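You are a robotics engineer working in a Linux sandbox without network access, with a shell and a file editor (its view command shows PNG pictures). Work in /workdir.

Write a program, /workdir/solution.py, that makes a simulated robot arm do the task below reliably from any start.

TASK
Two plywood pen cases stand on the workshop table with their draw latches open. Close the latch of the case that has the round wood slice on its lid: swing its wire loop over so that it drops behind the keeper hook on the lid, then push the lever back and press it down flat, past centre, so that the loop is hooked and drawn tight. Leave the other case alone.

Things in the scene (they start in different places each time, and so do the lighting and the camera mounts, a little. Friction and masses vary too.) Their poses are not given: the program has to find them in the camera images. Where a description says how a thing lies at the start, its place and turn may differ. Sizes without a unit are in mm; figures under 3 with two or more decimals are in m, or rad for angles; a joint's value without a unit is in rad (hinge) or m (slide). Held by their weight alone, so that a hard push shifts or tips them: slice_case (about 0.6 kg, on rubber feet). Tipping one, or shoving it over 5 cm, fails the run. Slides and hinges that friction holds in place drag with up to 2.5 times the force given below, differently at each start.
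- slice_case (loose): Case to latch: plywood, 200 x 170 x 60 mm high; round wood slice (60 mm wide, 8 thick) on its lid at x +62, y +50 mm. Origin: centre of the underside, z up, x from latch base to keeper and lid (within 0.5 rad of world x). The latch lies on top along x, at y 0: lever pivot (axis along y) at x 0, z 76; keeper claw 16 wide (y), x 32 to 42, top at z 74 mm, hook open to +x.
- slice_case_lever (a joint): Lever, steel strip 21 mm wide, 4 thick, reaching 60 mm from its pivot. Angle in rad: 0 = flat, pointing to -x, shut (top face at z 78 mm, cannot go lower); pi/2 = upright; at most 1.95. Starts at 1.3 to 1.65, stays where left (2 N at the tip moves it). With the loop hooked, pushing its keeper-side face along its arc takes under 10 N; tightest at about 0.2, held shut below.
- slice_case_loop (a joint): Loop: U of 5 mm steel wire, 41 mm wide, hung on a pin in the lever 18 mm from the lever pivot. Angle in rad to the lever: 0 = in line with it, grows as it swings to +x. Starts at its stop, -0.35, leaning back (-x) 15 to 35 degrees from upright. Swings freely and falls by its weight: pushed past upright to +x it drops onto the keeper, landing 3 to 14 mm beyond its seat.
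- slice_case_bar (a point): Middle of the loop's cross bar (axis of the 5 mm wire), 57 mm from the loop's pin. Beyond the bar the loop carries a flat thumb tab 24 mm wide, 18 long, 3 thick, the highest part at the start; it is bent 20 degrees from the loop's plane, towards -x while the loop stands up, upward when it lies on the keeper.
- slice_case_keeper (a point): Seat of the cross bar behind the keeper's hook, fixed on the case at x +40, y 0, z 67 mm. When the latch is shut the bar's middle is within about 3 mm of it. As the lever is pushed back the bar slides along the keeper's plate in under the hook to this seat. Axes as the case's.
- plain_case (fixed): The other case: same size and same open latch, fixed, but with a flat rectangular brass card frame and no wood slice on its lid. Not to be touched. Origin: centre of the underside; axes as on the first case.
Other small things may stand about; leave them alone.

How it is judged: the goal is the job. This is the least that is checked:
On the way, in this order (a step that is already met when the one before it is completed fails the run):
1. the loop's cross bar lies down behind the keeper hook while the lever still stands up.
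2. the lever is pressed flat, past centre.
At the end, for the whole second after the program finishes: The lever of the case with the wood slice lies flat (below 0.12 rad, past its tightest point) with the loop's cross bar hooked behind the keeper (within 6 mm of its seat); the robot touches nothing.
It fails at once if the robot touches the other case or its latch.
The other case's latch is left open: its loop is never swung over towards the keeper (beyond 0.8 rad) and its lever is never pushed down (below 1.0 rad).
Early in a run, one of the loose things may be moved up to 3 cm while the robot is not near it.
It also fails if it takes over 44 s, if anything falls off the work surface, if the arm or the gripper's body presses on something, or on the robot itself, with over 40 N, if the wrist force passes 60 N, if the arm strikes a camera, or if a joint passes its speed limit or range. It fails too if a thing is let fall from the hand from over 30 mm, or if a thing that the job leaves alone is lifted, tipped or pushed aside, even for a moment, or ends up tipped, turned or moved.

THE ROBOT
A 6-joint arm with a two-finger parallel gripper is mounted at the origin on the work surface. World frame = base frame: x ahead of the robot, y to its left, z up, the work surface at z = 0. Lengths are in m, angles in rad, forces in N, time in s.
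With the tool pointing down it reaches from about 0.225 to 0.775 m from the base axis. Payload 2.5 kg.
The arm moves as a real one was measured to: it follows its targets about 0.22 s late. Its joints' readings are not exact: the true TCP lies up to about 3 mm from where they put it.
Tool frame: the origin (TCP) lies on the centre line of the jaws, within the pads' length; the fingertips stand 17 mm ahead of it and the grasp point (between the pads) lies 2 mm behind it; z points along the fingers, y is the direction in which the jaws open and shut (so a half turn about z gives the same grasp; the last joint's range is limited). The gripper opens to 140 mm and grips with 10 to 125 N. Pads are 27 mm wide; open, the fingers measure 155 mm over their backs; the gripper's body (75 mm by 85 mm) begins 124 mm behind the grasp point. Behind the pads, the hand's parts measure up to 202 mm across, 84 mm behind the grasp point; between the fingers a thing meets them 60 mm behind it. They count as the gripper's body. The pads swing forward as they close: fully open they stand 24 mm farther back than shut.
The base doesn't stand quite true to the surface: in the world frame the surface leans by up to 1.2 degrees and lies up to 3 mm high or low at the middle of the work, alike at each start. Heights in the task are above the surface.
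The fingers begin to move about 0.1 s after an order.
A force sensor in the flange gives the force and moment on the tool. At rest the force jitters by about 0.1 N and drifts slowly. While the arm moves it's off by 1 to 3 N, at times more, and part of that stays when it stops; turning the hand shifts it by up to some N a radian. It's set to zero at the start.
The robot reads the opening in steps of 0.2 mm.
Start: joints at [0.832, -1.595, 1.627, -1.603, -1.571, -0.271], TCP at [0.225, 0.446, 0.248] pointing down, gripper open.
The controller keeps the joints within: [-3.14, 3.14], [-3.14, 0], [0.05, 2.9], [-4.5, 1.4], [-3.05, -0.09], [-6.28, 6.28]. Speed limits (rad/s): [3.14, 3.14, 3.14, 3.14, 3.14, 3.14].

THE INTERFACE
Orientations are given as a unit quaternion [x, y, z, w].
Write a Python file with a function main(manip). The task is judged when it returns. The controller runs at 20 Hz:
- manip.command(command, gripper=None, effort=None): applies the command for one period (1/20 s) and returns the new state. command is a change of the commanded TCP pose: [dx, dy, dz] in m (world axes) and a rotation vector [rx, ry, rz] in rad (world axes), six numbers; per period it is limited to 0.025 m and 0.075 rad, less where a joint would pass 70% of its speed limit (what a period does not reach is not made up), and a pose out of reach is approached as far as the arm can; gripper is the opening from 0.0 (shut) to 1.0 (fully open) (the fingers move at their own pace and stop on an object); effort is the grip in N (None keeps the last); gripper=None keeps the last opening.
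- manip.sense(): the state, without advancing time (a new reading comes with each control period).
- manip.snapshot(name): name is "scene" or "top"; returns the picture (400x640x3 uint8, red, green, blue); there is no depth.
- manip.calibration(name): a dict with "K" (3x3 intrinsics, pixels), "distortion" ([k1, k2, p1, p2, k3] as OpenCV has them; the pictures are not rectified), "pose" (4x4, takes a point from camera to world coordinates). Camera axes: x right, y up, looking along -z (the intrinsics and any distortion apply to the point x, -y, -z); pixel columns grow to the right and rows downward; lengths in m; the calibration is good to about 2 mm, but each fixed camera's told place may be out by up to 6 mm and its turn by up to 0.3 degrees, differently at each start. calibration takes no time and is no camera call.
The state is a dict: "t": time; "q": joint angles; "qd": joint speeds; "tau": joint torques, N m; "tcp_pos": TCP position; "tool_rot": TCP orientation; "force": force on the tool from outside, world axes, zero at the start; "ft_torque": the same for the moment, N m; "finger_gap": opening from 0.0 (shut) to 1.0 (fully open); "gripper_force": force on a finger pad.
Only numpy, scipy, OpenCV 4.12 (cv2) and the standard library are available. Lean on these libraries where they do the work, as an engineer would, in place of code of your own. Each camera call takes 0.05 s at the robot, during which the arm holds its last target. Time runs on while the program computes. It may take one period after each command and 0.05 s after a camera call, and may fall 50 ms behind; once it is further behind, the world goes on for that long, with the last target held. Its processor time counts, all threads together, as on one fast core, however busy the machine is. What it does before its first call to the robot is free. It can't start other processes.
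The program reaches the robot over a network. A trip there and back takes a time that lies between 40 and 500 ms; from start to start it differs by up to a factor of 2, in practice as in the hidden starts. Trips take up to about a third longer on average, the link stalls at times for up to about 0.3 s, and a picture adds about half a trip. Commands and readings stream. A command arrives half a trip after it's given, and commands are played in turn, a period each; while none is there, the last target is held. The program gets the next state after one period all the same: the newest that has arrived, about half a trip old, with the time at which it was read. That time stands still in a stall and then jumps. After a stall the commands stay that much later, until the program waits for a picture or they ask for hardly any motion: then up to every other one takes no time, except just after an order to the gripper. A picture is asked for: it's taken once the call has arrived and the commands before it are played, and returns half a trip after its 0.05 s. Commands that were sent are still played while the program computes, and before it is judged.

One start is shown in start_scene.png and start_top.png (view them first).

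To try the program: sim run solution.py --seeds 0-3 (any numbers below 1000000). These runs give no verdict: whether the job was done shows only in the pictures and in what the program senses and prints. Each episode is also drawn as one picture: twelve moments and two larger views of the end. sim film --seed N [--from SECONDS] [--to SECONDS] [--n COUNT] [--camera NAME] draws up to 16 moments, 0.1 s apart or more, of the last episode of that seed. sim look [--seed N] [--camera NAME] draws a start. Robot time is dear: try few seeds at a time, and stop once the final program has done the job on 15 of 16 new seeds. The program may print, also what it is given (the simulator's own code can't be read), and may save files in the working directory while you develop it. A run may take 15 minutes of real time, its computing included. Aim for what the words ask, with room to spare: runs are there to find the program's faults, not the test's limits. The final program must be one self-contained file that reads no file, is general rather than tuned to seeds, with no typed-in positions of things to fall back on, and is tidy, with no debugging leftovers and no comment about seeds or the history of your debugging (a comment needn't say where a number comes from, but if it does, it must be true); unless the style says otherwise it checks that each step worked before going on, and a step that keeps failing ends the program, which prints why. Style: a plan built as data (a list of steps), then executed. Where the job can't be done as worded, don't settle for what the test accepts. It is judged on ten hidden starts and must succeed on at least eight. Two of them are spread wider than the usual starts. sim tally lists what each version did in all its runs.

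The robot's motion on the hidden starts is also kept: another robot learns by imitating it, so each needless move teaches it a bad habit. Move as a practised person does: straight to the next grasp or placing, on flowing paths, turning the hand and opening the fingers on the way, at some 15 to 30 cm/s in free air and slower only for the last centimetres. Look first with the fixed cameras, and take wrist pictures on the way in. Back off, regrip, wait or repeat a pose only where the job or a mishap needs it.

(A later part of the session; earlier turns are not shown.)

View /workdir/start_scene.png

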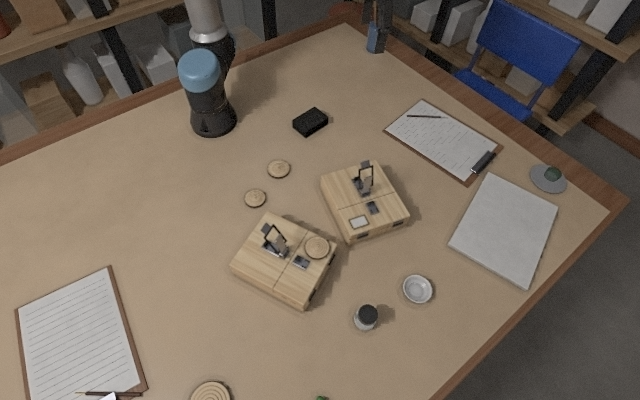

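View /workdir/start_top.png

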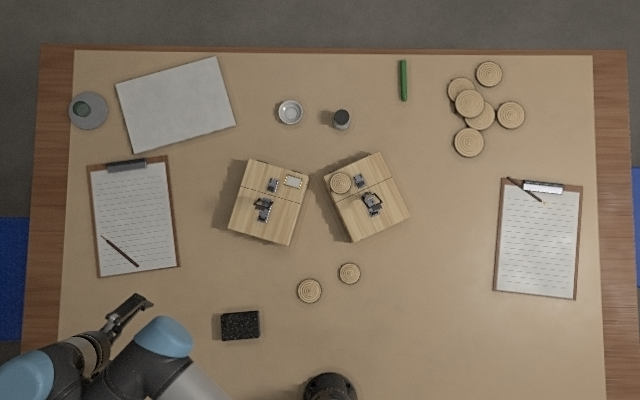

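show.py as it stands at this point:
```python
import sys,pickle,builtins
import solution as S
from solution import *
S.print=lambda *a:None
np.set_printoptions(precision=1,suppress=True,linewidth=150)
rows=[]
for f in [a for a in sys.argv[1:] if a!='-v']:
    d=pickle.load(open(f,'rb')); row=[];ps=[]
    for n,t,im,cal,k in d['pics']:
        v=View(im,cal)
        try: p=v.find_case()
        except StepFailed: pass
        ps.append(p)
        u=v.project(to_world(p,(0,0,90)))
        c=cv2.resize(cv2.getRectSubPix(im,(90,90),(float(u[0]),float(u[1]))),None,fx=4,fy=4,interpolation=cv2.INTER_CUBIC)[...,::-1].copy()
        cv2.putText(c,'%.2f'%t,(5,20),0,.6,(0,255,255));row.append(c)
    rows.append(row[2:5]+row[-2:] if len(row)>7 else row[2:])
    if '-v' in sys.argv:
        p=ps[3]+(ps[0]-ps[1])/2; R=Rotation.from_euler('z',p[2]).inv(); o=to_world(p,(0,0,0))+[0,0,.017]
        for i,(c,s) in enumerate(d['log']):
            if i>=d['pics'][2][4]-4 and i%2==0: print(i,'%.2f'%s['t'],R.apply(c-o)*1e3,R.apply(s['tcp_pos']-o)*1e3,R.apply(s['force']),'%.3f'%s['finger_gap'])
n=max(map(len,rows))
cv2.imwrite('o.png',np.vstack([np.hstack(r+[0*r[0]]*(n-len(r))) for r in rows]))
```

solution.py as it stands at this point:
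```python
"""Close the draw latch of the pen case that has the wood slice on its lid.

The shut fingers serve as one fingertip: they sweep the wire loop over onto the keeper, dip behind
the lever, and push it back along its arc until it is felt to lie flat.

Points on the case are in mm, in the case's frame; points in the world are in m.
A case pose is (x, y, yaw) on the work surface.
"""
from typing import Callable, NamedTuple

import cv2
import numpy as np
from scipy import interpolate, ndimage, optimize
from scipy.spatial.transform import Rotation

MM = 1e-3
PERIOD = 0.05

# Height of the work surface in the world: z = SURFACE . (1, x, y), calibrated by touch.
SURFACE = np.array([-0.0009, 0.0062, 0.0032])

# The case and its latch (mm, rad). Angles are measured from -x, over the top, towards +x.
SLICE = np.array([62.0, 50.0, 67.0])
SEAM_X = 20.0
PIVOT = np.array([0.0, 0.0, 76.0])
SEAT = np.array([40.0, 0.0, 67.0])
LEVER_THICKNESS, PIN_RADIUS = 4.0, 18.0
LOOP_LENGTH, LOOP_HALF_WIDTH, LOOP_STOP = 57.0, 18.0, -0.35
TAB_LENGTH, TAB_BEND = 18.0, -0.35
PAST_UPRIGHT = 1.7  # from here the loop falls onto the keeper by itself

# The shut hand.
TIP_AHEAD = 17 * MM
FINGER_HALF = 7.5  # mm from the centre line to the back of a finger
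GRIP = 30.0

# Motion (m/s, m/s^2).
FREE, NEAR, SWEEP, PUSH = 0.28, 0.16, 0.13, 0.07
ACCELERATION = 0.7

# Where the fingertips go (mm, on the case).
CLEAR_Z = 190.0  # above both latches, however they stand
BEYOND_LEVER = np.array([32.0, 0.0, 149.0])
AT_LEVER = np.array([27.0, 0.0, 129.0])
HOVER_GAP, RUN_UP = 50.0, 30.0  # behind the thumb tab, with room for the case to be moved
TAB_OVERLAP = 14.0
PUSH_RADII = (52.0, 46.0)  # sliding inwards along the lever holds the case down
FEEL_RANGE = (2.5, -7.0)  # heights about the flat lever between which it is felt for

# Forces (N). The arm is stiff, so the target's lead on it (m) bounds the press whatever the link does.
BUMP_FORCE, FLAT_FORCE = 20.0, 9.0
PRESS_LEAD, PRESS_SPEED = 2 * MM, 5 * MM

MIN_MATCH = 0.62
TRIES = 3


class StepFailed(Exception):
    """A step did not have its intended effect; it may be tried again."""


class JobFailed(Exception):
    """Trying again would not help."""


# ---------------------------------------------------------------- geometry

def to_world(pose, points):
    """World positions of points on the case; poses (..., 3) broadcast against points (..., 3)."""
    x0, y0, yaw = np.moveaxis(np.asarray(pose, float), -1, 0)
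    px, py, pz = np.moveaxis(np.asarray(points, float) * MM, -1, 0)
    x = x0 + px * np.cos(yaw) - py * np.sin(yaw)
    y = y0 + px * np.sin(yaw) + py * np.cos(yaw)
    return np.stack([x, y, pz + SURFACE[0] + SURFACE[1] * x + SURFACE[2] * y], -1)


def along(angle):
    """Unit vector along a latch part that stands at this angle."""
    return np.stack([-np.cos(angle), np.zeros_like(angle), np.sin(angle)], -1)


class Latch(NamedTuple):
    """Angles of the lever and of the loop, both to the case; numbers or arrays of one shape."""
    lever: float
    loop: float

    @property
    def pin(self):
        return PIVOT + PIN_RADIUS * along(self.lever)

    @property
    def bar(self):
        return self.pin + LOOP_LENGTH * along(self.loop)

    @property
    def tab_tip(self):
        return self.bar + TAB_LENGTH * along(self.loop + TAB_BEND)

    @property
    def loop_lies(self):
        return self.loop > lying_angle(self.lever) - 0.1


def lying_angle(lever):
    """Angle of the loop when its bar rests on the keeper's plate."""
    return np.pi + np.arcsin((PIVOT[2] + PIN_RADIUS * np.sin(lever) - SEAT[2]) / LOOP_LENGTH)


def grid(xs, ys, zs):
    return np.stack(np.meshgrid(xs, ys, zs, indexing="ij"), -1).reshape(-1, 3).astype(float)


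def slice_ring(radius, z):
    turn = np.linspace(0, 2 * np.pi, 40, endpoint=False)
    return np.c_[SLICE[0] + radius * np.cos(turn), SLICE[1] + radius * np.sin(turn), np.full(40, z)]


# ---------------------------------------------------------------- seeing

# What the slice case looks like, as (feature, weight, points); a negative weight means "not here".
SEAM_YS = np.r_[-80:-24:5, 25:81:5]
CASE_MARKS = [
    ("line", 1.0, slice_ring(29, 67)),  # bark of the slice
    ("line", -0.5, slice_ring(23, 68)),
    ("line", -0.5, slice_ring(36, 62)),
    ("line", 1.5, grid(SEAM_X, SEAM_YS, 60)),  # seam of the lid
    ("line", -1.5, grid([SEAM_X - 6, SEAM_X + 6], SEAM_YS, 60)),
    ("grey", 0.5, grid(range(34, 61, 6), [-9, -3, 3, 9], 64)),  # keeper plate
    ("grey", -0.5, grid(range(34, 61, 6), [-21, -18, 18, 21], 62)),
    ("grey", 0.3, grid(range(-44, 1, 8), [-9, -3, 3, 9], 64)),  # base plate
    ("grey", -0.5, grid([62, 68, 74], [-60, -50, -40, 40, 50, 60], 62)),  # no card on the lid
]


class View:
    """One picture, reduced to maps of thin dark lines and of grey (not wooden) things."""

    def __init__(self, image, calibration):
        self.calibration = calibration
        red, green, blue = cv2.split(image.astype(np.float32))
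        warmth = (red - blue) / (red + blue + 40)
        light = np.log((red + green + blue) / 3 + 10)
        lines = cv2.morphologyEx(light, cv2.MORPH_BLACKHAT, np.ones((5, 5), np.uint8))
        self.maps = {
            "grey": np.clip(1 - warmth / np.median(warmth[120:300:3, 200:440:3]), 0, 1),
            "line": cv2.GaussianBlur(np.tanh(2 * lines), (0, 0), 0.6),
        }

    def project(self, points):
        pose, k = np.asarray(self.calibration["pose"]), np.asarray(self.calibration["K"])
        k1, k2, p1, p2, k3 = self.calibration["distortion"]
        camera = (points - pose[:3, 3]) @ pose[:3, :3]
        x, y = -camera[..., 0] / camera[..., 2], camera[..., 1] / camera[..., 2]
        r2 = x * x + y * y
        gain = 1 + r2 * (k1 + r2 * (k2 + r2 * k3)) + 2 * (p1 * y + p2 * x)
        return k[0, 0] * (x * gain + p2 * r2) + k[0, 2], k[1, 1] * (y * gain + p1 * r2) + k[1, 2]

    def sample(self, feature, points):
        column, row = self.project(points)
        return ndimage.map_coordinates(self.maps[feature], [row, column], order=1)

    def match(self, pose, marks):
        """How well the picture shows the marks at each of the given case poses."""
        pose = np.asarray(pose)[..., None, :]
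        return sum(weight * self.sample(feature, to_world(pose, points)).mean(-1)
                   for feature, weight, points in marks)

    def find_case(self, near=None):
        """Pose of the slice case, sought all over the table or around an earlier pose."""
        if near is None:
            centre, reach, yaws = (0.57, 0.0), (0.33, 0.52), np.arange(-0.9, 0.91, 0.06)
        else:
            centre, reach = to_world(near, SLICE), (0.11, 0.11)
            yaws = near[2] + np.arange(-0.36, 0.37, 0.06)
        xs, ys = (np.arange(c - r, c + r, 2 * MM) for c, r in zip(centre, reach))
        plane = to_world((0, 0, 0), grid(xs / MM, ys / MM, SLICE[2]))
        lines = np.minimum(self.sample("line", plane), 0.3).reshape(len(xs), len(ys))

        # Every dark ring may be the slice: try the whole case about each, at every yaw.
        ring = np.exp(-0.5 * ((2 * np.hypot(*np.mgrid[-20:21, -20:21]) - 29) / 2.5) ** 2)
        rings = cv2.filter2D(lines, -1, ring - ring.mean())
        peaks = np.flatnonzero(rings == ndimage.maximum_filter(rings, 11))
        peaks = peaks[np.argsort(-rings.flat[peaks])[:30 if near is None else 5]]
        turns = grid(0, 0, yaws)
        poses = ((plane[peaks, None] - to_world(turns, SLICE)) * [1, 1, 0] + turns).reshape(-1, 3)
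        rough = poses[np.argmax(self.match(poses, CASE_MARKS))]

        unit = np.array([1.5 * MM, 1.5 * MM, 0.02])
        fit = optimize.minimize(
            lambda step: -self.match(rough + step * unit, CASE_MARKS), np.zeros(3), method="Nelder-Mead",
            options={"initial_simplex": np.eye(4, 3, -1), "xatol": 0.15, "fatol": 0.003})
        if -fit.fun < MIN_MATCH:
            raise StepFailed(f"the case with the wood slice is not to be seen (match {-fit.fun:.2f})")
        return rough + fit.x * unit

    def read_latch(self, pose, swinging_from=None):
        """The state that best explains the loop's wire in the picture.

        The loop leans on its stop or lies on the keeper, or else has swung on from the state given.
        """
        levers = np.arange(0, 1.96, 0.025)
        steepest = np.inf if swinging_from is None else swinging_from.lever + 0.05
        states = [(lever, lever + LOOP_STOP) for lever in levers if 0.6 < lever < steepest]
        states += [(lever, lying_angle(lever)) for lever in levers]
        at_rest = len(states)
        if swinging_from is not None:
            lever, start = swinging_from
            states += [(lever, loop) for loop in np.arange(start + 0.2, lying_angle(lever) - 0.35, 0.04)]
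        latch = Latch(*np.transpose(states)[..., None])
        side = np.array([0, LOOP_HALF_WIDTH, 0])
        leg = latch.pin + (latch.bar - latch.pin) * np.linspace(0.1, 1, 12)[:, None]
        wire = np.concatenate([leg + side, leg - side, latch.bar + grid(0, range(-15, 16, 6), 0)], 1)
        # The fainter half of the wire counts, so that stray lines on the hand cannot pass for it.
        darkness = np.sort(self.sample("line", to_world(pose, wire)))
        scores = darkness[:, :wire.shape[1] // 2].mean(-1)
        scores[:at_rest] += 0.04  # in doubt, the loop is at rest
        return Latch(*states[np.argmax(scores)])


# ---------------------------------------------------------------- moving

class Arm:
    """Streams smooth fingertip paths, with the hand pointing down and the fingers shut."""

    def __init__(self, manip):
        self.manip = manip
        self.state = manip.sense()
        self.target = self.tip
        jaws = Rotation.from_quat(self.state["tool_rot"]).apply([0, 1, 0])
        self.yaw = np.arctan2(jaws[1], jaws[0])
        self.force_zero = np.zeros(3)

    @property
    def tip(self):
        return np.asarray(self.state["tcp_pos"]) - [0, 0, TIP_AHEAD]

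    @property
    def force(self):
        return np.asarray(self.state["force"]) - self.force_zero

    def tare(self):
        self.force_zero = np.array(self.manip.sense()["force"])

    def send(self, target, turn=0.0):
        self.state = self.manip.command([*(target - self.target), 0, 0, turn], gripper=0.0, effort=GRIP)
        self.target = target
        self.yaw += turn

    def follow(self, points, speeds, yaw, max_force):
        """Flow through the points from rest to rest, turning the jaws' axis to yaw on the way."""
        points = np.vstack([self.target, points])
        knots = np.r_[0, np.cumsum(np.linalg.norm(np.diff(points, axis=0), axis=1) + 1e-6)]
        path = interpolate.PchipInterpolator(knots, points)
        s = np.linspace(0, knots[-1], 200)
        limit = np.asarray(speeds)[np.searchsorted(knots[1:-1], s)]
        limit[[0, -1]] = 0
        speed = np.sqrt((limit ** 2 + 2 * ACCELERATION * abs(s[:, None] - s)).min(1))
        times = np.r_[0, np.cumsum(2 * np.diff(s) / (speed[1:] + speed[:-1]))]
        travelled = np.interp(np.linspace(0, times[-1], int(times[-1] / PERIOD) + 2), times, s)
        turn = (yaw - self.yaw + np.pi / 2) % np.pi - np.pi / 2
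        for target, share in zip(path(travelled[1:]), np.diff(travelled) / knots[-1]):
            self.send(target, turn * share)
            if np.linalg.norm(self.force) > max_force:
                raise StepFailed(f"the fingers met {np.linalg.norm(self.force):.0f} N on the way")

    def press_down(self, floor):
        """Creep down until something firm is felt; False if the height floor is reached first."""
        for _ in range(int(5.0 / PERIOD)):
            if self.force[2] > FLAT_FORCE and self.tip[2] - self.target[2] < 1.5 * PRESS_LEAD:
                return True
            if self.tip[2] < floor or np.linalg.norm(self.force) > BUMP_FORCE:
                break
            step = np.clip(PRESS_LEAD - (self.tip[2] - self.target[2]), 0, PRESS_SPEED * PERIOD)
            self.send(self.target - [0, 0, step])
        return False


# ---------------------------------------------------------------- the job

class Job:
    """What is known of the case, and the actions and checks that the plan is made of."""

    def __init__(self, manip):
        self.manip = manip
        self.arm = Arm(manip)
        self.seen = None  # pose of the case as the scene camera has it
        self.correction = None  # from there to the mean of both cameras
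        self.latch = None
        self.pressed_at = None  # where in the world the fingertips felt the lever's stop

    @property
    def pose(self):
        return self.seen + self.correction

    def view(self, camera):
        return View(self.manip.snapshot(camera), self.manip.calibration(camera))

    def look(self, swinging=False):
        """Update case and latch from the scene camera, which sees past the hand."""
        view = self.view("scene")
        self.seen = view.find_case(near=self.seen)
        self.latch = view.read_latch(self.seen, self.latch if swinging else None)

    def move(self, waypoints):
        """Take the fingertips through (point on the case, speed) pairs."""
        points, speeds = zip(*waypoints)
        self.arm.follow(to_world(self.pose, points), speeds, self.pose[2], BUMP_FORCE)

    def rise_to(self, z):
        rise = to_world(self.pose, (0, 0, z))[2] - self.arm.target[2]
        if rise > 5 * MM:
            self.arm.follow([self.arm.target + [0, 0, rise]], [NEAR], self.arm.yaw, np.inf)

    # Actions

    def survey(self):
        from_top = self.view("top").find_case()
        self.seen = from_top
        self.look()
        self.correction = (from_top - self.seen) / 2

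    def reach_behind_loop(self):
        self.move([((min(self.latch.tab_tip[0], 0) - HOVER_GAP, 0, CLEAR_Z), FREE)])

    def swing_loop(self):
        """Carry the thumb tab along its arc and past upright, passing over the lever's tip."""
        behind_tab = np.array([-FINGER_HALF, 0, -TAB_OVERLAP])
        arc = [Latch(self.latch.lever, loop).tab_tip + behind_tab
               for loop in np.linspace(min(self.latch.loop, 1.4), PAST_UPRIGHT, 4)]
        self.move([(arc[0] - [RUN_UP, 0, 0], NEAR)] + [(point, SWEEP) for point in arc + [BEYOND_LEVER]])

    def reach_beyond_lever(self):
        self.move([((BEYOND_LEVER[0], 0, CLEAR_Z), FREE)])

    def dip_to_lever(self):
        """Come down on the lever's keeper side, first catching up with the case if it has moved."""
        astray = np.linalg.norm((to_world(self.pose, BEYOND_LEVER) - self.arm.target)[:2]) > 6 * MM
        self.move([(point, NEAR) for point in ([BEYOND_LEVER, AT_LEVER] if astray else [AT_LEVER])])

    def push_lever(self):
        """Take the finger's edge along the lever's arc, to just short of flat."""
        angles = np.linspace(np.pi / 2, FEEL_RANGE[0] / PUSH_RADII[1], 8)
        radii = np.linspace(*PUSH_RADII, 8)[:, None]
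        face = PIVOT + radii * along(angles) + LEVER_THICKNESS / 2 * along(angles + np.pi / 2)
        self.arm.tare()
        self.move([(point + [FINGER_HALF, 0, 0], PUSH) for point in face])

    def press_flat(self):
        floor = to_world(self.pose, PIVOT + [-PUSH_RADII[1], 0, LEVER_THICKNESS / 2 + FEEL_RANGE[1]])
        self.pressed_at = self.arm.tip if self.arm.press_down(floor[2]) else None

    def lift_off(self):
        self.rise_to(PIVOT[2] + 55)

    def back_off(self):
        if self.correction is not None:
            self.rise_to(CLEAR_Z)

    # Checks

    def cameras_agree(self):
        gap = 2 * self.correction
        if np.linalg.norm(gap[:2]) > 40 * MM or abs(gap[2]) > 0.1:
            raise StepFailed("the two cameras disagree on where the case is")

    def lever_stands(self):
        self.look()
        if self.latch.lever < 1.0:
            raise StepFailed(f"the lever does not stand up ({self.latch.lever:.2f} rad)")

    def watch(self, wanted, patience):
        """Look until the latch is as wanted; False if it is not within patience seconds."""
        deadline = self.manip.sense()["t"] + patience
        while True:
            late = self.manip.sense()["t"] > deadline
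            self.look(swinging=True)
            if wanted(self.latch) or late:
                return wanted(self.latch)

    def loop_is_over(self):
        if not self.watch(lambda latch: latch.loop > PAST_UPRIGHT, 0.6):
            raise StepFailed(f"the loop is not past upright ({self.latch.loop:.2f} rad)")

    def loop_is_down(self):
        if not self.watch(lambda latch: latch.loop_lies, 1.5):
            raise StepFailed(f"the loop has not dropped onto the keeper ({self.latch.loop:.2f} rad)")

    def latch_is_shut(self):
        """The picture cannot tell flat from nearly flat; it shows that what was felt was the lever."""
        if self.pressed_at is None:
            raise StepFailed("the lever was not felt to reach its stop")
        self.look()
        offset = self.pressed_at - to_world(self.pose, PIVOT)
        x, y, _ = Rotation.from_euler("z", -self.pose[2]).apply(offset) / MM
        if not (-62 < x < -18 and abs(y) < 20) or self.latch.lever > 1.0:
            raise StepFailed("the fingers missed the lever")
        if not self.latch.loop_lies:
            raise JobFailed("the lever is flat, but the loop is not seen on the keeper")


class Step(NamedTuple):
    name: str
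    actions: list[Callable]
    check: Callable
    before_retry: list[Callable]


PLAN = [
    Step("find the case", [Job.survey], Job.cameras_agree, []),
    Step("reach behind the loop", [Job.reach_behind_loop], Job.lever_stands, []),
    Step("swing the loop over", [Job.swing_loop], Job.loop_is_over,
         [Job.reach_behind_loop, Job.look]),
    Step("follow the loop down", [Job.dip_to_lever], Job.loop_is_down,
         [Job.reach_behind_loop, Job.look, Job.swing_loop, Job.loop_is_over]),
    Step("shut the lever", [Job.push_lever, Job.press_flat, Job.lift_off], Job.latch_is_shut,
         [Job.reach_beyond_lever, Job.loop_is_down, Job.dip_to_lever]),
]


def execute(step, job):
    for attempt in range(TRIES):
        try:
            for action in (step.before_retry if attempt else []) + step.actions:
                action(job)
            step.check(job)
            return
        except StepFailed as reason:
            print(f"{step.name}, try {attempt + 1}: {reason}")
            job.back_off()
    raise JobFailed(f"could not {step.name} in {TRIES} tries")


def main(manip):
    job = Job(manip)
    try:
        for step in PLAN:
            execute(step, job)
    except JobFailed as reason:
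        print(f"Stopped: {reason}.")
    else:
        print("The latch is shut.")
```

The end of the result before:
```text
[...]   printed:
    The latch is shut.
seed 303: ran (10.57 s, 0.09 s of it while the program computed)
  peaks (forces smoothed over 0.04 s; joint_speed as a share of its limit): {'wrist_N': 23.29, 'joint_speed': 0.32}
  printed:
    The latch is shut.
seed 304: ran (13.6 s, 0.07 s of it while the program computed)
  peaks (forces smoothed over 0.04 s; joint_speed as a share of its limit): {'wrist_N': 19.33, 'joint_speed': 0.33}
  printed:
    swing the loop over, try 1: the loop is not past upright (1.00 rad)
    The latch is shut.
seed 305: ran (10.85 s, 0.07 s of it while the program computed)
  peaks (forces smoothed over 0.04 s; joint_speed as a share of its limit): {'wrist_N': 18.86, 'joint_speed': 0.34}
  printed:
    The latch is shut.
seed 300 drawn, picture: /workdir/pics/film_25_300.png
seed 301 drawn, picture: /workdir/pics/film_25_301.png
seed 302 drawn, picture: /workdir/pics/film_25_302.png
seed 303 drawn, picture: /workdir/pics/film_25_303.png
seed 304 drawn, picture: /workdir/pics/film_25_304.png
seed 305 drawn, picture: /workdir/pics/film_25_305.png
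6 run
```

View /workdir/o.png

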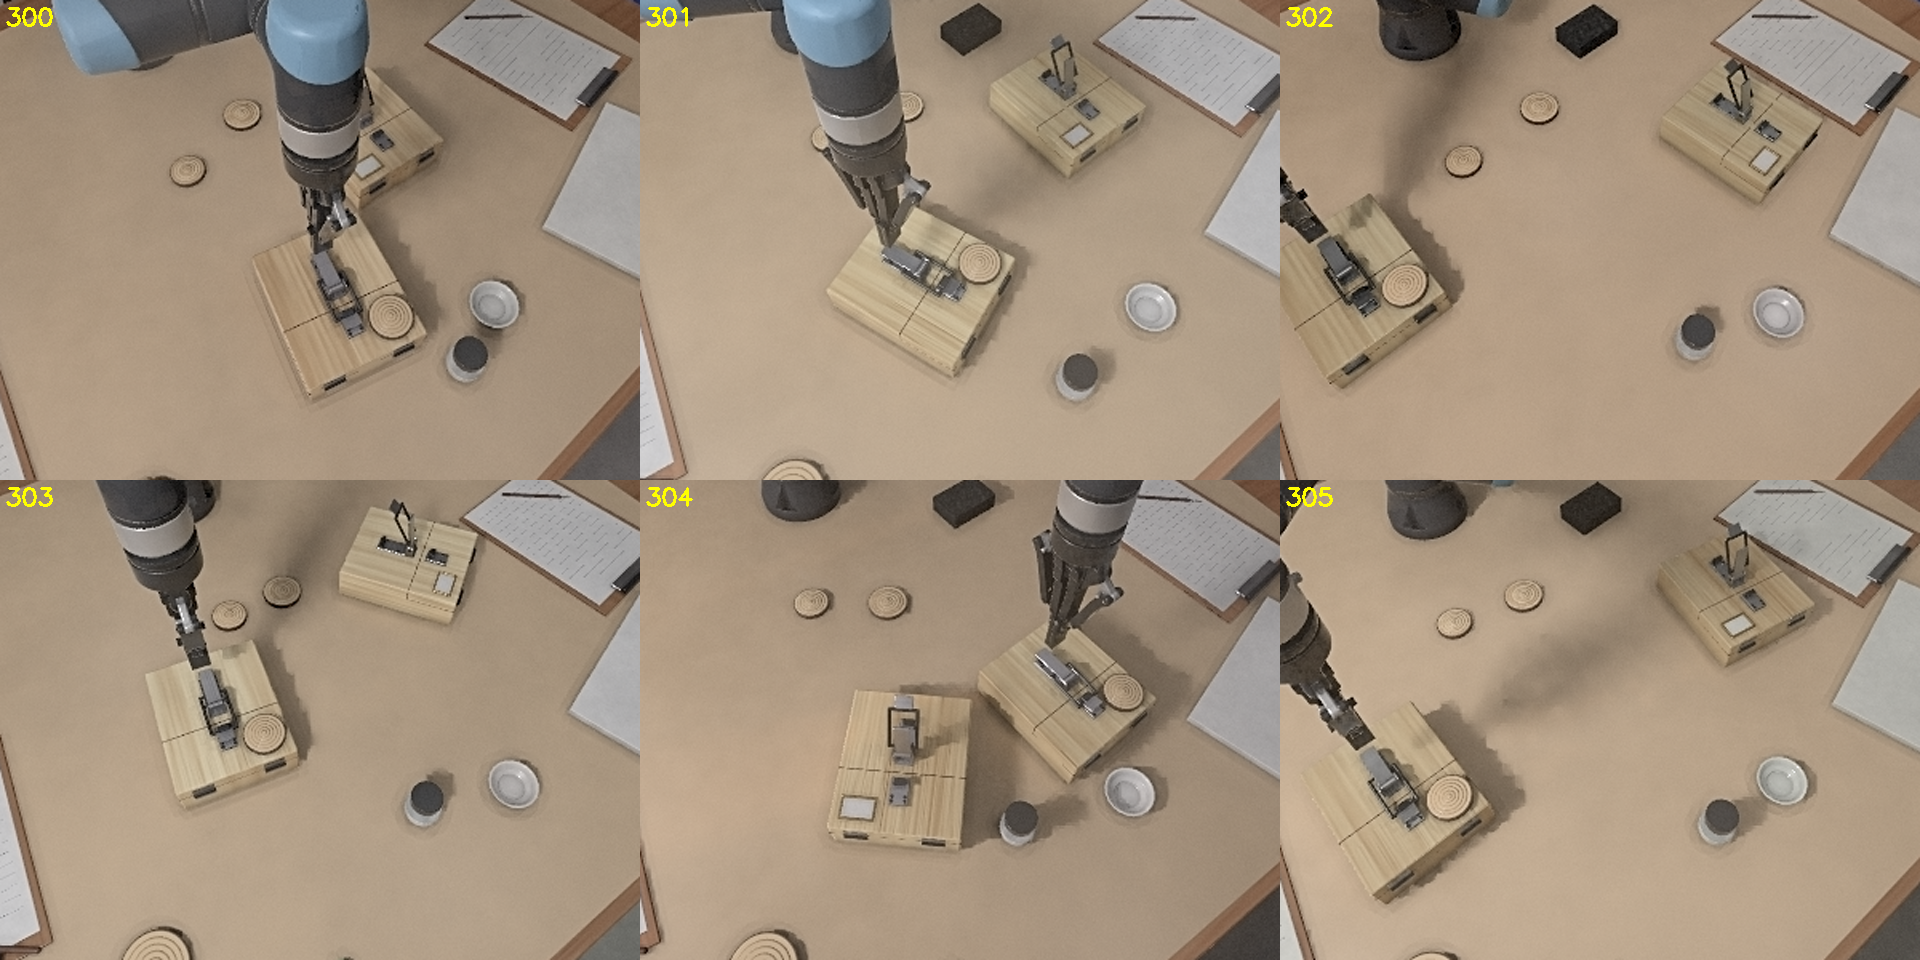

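```bash
cd /workdir; p=$(sim film --seed 304 --from 2.2 --to 5.2 --n 16 --camera scene | awk '{print $2}'); python3 -c "
import cv2,numpy as np
a=cv2.imread('$p')
cv2.imwrite('o.png',np.vstack([np.hstack([cv2.resize(a[i*225+70:i*225+160,j*300+150:j*300+240],None,fx=4,fy=4,interpolation=cv2.INTER_CUBIC) for j in range(4)]) for i in range(4)]))"
```

View /workdir/o.png

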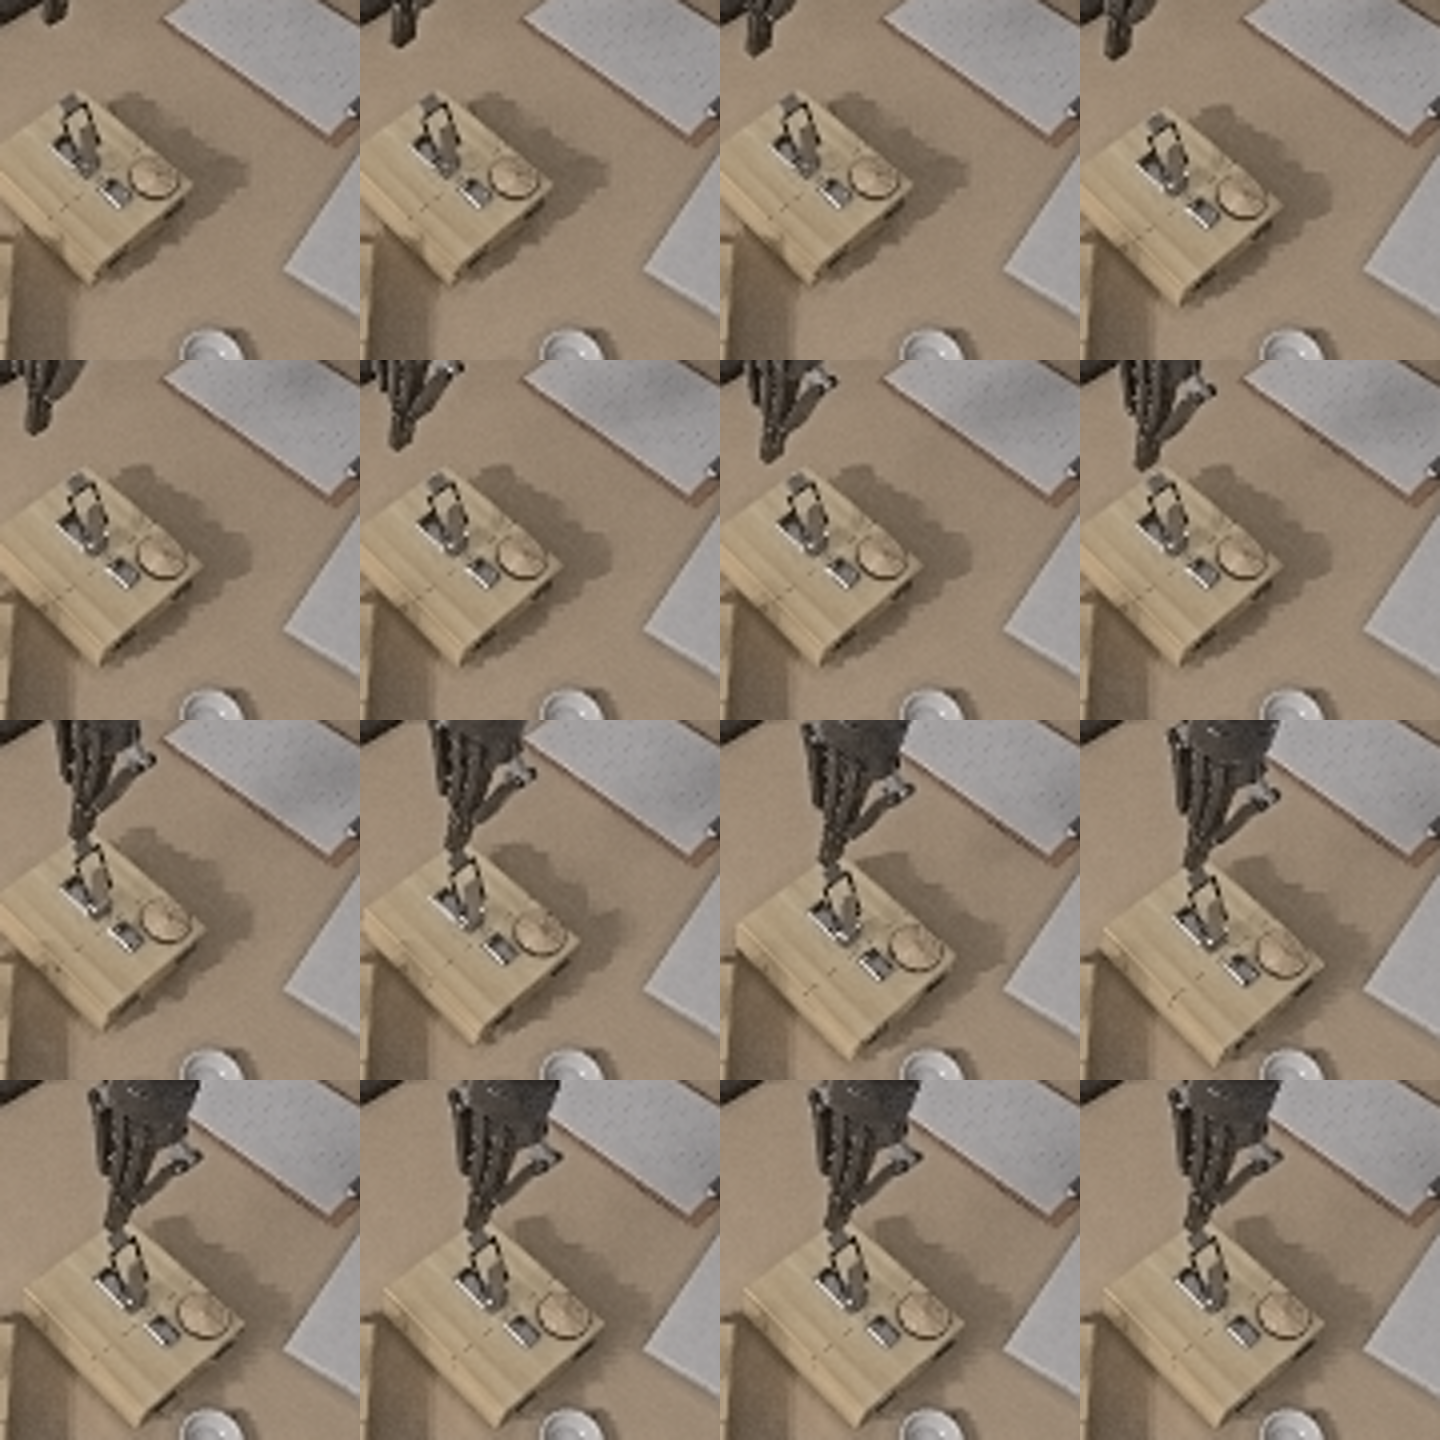

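```bash
cd /workdir; python3 - <<'E'
s=open('solution.py').read()
def rep(a,b):
    global s
    assert s.count(a)==1,a
    s=s.replace(a,b)
def between(a,b,new):
    global s
    i=s.index(a);j=s.index(b,i); s=s[:i]+new+s[j:]
rep("LEVER_THICKNESS, PIN_RADIUS = 4.0, 18.0","LEVER_LENGTH, LEVER_THICKNESS, PIN_RADIUS = 60.0, 4.0, 18.0")
rep("(m/s, m/s^2)","(m/s, m/s^2, rad/s, rad)")
rep("ACCELERATION = 0.7\n","ACCELERATION = 0.7\nTURN_RATE = 1.0\nSWING_TILT = 0.38  # with the fingertips leading, the thumb tab is wedged upward and cannot jam\n")
rep("[32.0, 0.0, 149.0]","[33.0, 0.0, 146.0]");rep("[27.0, 0.0, 129.0]","[30.0, 0.0, 130.0]")
rep('''    @property
    def pin(self):''','''    @property
    def lever_tip(self):
        return PIVOT + LEVER_LENGTH * along(self.lever)

    @property
    def pin(self):''')
rep("with the hand pointing down and the fingers shut","with the fingers shut")
between('        jaws = Rot','        self.force_zero = np.zeros','        self.attitude = Rotation.from_quat(self.state["tool_rot"])\n')
rep('np.asarray(self.state["tcp_pos"]) - [0, 0, TIP_AHEAD]','self.state["tcp_pos"] + Rotation.from_quat(self.state["tool_rot"]).apply(TIP)')
rep("TIP_AHEAD = 17 * MM","TIP = np.array([0.0, 0.0, 17 * MM])  # in the tool frame\nJAWS_ALONG_X = Rotation.from_matrix([[0, 1, 0], [1, 0, 0], [0, 0, -1]])  # pointing down")
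between("    def send(","        points = np.vstack",'''    def send(self, target, turn=(0.0, 0.0, 0.0)):
        attitude = Rotation.from_rotvec(turn) * self.attitude
        shift = (target - attitude.apply(TIP)) - (self.target - self.attitude.apply(TIP))
        self.state = self.manip.command([*shift, *turn], gripper=0.0, effort=GRIP)
        self.target, self.attitude = target, attitude

    def follow(self, points, speeds, attitude, max_force):
        """Flow through the points from rest to rest, turning the hand to the attitude on the way."""
        turn = (attitude * self.attitude.inv()).as_rotvec()
''')
rep("        limit[[0, -1]] = 0\n","        limit = np.minimum(limit, TURN_RATE * knots[-1] / (np.linalg.norm(turn) + 1e-6))\n        limit[[0, -1]] = 0\n")
rep("        turn = (yaw - self.yaw + np.pi / 2) % np.pi - np.pi / 2\n","")
between("    def move(","    def rise_to",'''    def move(self, waypoints, tilt=0.0):
        """Take the fingertips through (point on the case, speed) pairs, ending tilted towards +x."""
        points, speeds = zip(*waypoints)
        attitude = Rotation.from_euler("ZY", [self.pose[2], -tilt]) * JAWS_ALONG_X
        self.arm.follow(to_world(self.pose, points), speeds, attitude, BUMP_FORCE)

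''')
rep("self.arm.yaw","self.arm.attitude")
between("    def swing_loop","    def reach_beyond",'''    def swing_loop(self):
        """Scoop the thumb tab past upright, keeping above the lever's tip but below the tab's."""
        tab, lever = self.latch.tab_tip, self.latch.lever_tip
        if self.latch.loop_lies:
            return self.move([((BEYOND_LEVER[0], 0, CLEAR_Z), FREE)], SWING_TILT)
        passing_z = min((tab[2] + lever[2]) / 2, BEYOND_LEVER[2])
        at_tab = np.array([tab[0] - FINGER_HALF, 0, min(tab[2] - TAB_OVERLAP, passing_z)])
        before_lever = np.array([(at_tab[0] + lever[0]) / 2, 0, passing_z])
        self.move([(at_tab - [RUN_UP, 0, 0], NEAR), (at_tab, SWEEP), (before_lever, SWEEP),
                   (BEYOND_LEVER, SWEEP)], SWING_TILT)

''')
rep('''            return self.move([((BEYOND_LEVER[0], 0, CLEAR_Z), FREE)], SWING_TILT)
''','''            self.reach_beyond_lever()
            return
''')
rep("0, CLEAR_Z), FREE)])\n\n    def dip","0, CLEAR_Z), FREE)], SWING_TILT)\n\n    def dip")
rep("        self.move([(point, NEAR) for point in ([BEYOND_LEVER, AT_LEVER] if astray else [AT_LEVER])])","        points = [BEYOND_LEVER, AT_LEVER] if astray else [AT_LEVER]\n        self.move([(point, NEAR) for point in points], SWING_TILT)")
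open('solution.py','w').write(s)
s=open('show.py').read()
s=s.replace("+[0,0,.017]","").replace("R.apply(c-o)*1e3,R.apply(s['tcp_pos']-o)*1e3","R.apply(s['tcp_pos']+Rotation.from_quat(s['tool_rot']).apply(TIP)-o)*1e3,'tilt %.2f'%R.apply(Rotation.from_quat(s['tool_rot']).apply([0,0,1]))[0]").replace("    if '-v'","    print(f,[np.round(Rotation.from_euler('z',-ps[1][2]).apply(b-a)[:2]*1e3).tolist() for a,b in zip(ps[1:],ps[2:])])\n    if '-v'")
open('show.py','w').write(s)
E
cat solution.py log_tail.py > dev.py; (for s in 304 101; do sim run dev.py --seeds $s; done) | tee run.txt; python3 show.py -v $(grep -o 'data/r_.*pkl' run.txt)
```

View /workdir/o.png

```text
seed 304: ran (10.34 s, 0.07 s of it while the program computed)
  peaks (forces smoothed over 0.04 s; joint_speed as a share of its limit): {'wrist_N': 19.1, 'joint_speed': 0.33}
  printed:
    The latch is shut.
    data/r_3958382.pkl
seed 304 drawn, picture: /workdir/pics/film_26_304.png
1 run
seed 101: ran (10.72 s, 0.15 s of it while the program computed)
  peaks (forces smoothed over 0.04 s; joint_speed as a share of its limit): {'wrist_N': 20.86, 'joint_speed': 0.35}
  printed:
    The latch is shut.
    data/r_4089234.pkl
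seed 101 drawn, picture: /workdir/pics/film_27_101.png
1 run
data/r_3958382.pkl [[-0.0, -0.0], [25.0, -13.0], [0.0, -0.0], [0.0, 1.0], [-0.0, -0.0]]
34 2.17 [-151.8   68.3  195.3] tilt 0.00 [ 1.5 -1.1 -0.3] 0.000
36 2.27 [-142.1   48.2  193.1] tilt -0.00 [ 2.8 -1.1  0. ] 0.000
38 2.58 [-127.6   17.   189.6] tilt -0.00 [ 1.9 -0.9 -0.1] 0.000
40 2.67 [-126.6   14.8  189.3] tilt 0.00 [ 1.  -1.4  0.1] 0.000
42 2.77 [-126.    13.8  187.2] tilt 0.00 [ 2.  -1.1  0.7] 0.000
44 2.88 [-125.1   13.3  179.8] tilt 0.01 [ 2.5 -1.8  1.3] 0.000
46 2.98 [-123.4   13.2  166.8] tilt 0.04 [ 2.4 -0.5  1.7] 0.000
48 3.08 [-120.5   13.1  153.2] tilt 0.06 [ 2.1 -1.5  0.4] 0.000
50 3.17 [-115.9   13.1  144. ] tilt 0.09 [ 2.2 -1.5 -0.2] 0.000
52 3.27 [-108.    13.1  139.6] tilt 0.12 [ 1.7 -1.3  0.8] 0.000
54 3.38 [-97.1  13.1 137.9] tilt 0.15 [ 2.3 -1.9 -0.4] 0.000
56 3.48 [-85.1  13.1 138.1] tilt 0.18 [ 2.1 -1.   0.2] 0.000
58 3.58 [-72.7  13.  140. ] tilt 0.20 [ 2.4 -1.1  0.3] 0.000
60 3.67 [-60.1  13.  141.8] tilt 0.23 [ 2.1 -1.   0.1] 0.000
62 3.77 [-47.4  13.  143.1] tilt 0.26 [ 2.7 -1.  -0.4] -0.000
64 3.88 [-34.6  13.  144.2] tilt 0.28 [ 1.8 -0.7  0.3] -0.000
66 3.98 [-21.8  12.9 145. ] tilt 0.31 [ 2.5 -0.9  0.1] -0.000
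68 4.58 [  7.8  13.  146.1] tilt 0.37 [ 2.6 -1.2 -0. ] -0.000
70 4.67 [  8.   12.9 146.1] tilt 0.37 [ 2.5 -1.3 -0.3] -0.000
72 4.78 [  9.7  12.2 146.1] tilt 0.37 [ 2.1 -0.2  0.4] -0.000
74 4.88 [ 15.4   9.4 146.3] tilt 0.37 [ 2.1 -1.1 -0.1] -0.000
76 4.97 [ 23.2   5.4 146.2] tilt 0.37 [ 3.6 -2.3  0.6] -0.000
78 5.28 [ 30.1   0.3 134.1] tilt 0.37 [ 2.6 -1.8 -0.3] -0.000
80 5.38 [ 30.1   0.1 131.9] tilt 0.37 [ 3.1 -1.6  0.1] -0.000
82 5.47 [ 29.6  -0.  130.8] tilt 0.37 [ 3.4 -1.2 -0.1] -0.000
84 5.58 [ 27.3   0.  130.1] tilt 0.36 [ 4.1 -0.9  0.3] -0.000
86 5.67 [ 23.    0.  129.5] tilt 0.34 [ 2.9 -1.8 -0.7] -0.000
88 5.78 [ 17.5   0.1 128.8] tilt 0.32 [ 3.7 -0.9 -0. ] -0.000
90 5.88 [ 11.3   0.1 128.1] tilt 0.30 [ 3.3 -1.3  0.1] -0.000
92 5.97 [  4.8   0.1 127.1] tilt 0.27 [ 3.8 -1.4 -0.4] -0.000
94 6.08 [ -1.7   0.1 125.5] tilt 0.25 [ 3.4 -1.9 -0.4] -0.000
96 6.17 [ -7.6   0.1 123.5] tilt 0.22 [ 5.6 -0.9  2.8] -0.000
98 6.28 [-13.5   0.1 120.6] tilt 0.20 [ 4.6 -1.5  4.6] -0.000
100 6.38 [-19.    0.1 116.7] tilt 0.17 [ 3.4 -0.8  4. ] -0.000
102 6.47 [-24.    0.2 112.2] tilt 0.14 [ 3.  -1.3  4.3] -0.000
104 6.58 [-28.3   0.2 106.9] tilt 0.12 [ 1.9 -1.6  5.4] -0.000
106 6.67 [-31.9   0.2 101.2] tilt 0.09 [ 1.3 -0.7  5.4] 0.000
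108 6.78 [-34.6   0.2  95. ] tilt 0.06 [ 0.2 -0.9  5.2] 0.000
110 6.88 [-36.5   0.2  88.8] tilt 0.03 [-0.1 -1.3  3.9] 0.000
112 6.91 [-36.9   0.2  87. ] tilt 0.03 [ 0.8 -0.6  3.5] 0.000
114 6.91 [-36.9   0.2  87. ] tilt 0.03 [ 0.8 -0.6  3.5] 0.000
116 7.17 [-38.    0.2  81. ] tilt 0.00 [ 2.  -1.4  2. ] 0.000
118 7.28 [-38.1   0.2  80.6] tilt 0.00 [ 2.  -1.1  1.6] 0.000
120 7.38 [-38.1   0.2  80.5] tilt 0.00 [ 2.4 -0.9  1.7] 0.000
122 7.47 [-38.1   0.2  80.4] tilt 0.00 [ 1.8 -0.8  1.9] 0.000
124 7.58 [-38.1   0.2  80.1] tilt 0.00 [ 2.1 -0.9  2.1] 0.000
126 7.67 [-38.2   0.2  79.7] tilt 0.00 [ 2.  -1.1  2.4] 0.000
128 7.78 [-38.2   0.2  79.2] tilt 0.00 [ 1.6 -1.1  2. ] 0.000
130 7.88 [-38.2   0.2  78.8] tilt 0.00 [ 1.3 -1.2  2.1] 0.000
132 7.97 [-38.2   0.2  78.3] tilt 0.00 [ 1.4 -1.4  2.4] 0.000
134 8.07 [-38.2   0.2  77.9] tilt 0.00 [ 1.  -1.2  4.1] -0.000
136 8.18 [-38.1   0.2  77.8] tilt 0.00 [-1.9 -1.1  9.6] -0.000
138 8.28 [-38.    0.2  77.6] tilt 0.00 [-3.8 -0.8 14.5] -0.000
140 8.38 [-38.    0.2  77.4] tilt 0.00 [-6.1 -0.9 18.6] -0.000
142 8.47 [-38.1   0.2  77.8] tilt 0.00 [-1.4 -1.3  6.6] -0.000
144 8.57 [-38.4   0.2  80.7] tilt -0.00 [ 2.  -1.8 -0.8] -0.000
146 8.68 [-38.3   0.2  88.9] tilt -0.00 [ 1.9 -1.6 -0.7] -0.000
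148 8.78 [-38.1   0.2 100.7] tilt -0.00 [ 2.2 -1.5  0.1] -0.000
data/r_4089234.pkl [[-0.0, -0.0], [-24.0, 4.0], [0.0, 0.0], [-0.0, 0.0]]
50 2.99 [-85.4  72.8 194.7] tilt 0.00 [-2.8 -0.8  0.3] 0.000
52 3.09 [-81.2  47.9 193.1] tilt -0.00 [-1.6 -1.2 -0.3] 0.000
54 3.40 [-74.5   3.8 190. ] tilt -0.00 [-2.3 -1.6 -0. ] 0.000
56 3.49 [-74.    0.1 189.7] tilt -0.00 [-2.2 -2.  -0.1] 0.000
58 3.60 [-73.7  -1.9 188.9] tilt 0.00 [-2.5 -1.3  1. ] 0.000
60 3.69 [-73.3  -2.7 184.7] tilt 0.01 [-2.4 -1.1  1.1] 0.000
62 3.79 [-72.2  -3.2 174.3] tilt 0.02 [-2.5 -0.6  1.6] 0.000
64 3.90 [-69.7  -3.4 160. ] tilt 0.05 [-2.8 -0.7  0.4] 0.000
66 3.97 [-67.2  -3.4 152.2] tilt 0.07 [-3.8 -0.7 -0.6] 0.000
68 3.97 [-67.2  -3.4 152.2] tilt 0.07 [-3.8 -0.7 -0.6] 0.000
70 4.19 [-51.4  -3.6 141.1] tilt 0.13 [-2.6 -1.4 -0.4] -0.000
72 4.30 [-44.   -3.6 140. ] tilt 0.15 [-2.7 -1.  -0.2] -0.000
74 4.40 [-34.7  -3.7 140.1] tilt 0.17 [-2.9 -1.3 -0.5] -0.000
76 4.49 [-24.5  -3.8 141.4] tilt 0.20 [-2.9 -1.  -1.7] -0.000
78 4.60 [-11.4  -3.9 143.1] tilt 0.23 [-2.2 -1.7 -1.1] -0.000
80 4.69 [  0.   -3.9 144.1] tilt 0.25 [-2.4 -1.6 -0.6] -0.000
82 4.80 [ 13.8  -4.  145. ] tilt 0.28 [-2.4 -0.8 -1.9] -0.000
84 5.22 [ 53.1  -3.9 146.2] tilt 0.36 [-1.8 -1.9 -1.7] -0.000
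86 5.32 [ 55.   -3.9 146.3] tilt 0.37 [-1.3 -1.8 -0.8] -0.000
88 5.41 [ 54.1  -3.6 146.3] tilt 0.37 [-0.2 -2.2 -1.1] -0.000
90 5.52 [ 48.2  -2.5 146.3] tilt 0.37 [-0.9 -1.7 -2.4] -0.000
92 5.62 [ 40.6  -1.4 145.7] tilt 0.37 [-1.5 -1.3 -1. ] -0.000
94 5.91 [ 31.  -0. 133.] tilt 0.37 [-1.7 -1.1 -0.9] -0.000
96 6.02 [ 30.2   0.  131.3] tilt 0.37 [-2.1 -1.2 -1.1] -0.000
98 6.11 [ 28.8   0.2 130.5] tilt 0.37 [-1.9 -1.3 -0.9] -0.000
100 6.22 [ 24.7   0.1 129.8] tilt 0.35 [-1.3 -1.3 -1.3] -0.000
102 6.32 [ 19.4   0.1 129.1] tilt 0.33 [-1.2 -0.6 -1.3] -0.000
104 6.42 [ 13.3   0.1 128.3] tilt 0.31 [-1.  -2.1 -1.2] -0.000
106 6.51 [  7.4   0.1 127.5] tilt 0.28 [-1.7 -1.6 -1. ] -0.000
108 6.61 [  0.9   0.1 126.2] tilt 0.26 [-1.6 -1.5 -1. ] -0.000
110 6.71 [ -5.1   0.1 124.5] tilt 0.23 [ 1.2 -0.1  3.2] -0.000
112 6.82 [-11.7   0.  121.6] tilt 0.21 [-0.  -0.9  3.6] -0.000
114 6.92 [-17.4   0.  118. ] tilt 0.18 [-1.  -1.6  4.3] -0.000
116 7.01 [-22.2   0.  114. ] tilt 0.15 [-2.  -0.5  3.8] -0.000
118 7.12 [-27.1   0.  108.7] tilt 0.12 [-2.3 -1.1  4.1] -0.000
120 7.21 [-30.7   0.1 103.6] tilt 0.10 [-3.3 -1.   4.9] 0.000
122 7.32 [-34.    0.1  97.1] tilt 0.07 [-5.  -0.8  5.8] 0.000
124 7.42 [-36.1   0.1  90.7] tilt 0.04 [-5.8 -1.7  3.8] 0.000
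126 7.51 [-37.3   0.1  85.9] tilt 0.02 [-4.8 -1.6  2.4] 0.000
128 7.62 [-37.9   0.2  82.6] tilt 0.01 [-5.1 -2.   2.6] 0.000
130 7.72 [-38.1   0.1  81.3] tilt 0.00 [-3.8 -1.4  2.1] 0.000
132 7.81 [-38.2   0.1  80.8] tilt 0.00 [-3.3 -1.8  2.5] 0.000
134 7.92 [-38.2   0.1  80.5] tilt 0.00 [-3.3 -1.9  2.9] 0.000
136 8.02 [-38.2   0.1  80.1] tilt 0.00 [-3.7 -1.8  2.4] 0.000
138 8.11 [-38.3   0.1  79.7] tilt 0.00 [-4.  -2.1  2.6] 0.000
140 8.21 [-38.3   0.1  79.2] tilt -0.00 [-4.  -2.2  3. ] 0.000
142 8.32 [-38.3   0.1  78.7] tilt -0.00 [-3.9 -2.   2.3] 0.000
144 8.41 [-38.3   0.1  78.2] tilt -0.00 [-3.2 -1.9  2.3] 0.000
146 8.52 [-38.2   0.1  77.8] tilt 0.00 [-5.5 -0.6  9.1] -0.000
148 8.62 [-38.2   0.   77.6] tilt 0.00 [-7.6  1.4 16. ] -0.000
150 8.72 [-38.1  -0.   77.5] tilt 0.00 [-9.4  2.6 20.8] -0.000
152 8.82 [-38.3   0.1  78. ] tilt 0.00 [-4.  -1.6  1.2] -0.000
154 8.91 [-38.3   0.4  81.3] tilt -0.00 [-2.8 -1.1 -1.2] -0.000
156 9.02 [-38.2   0.3  90.8] tilt -0.00 [-2.9 -1.5 -0.1] -0.000
158 9.12 [-38.1   0.2 102.9] tilt -0.00 [-1.8 -0.6 -0.4] -0.000
```

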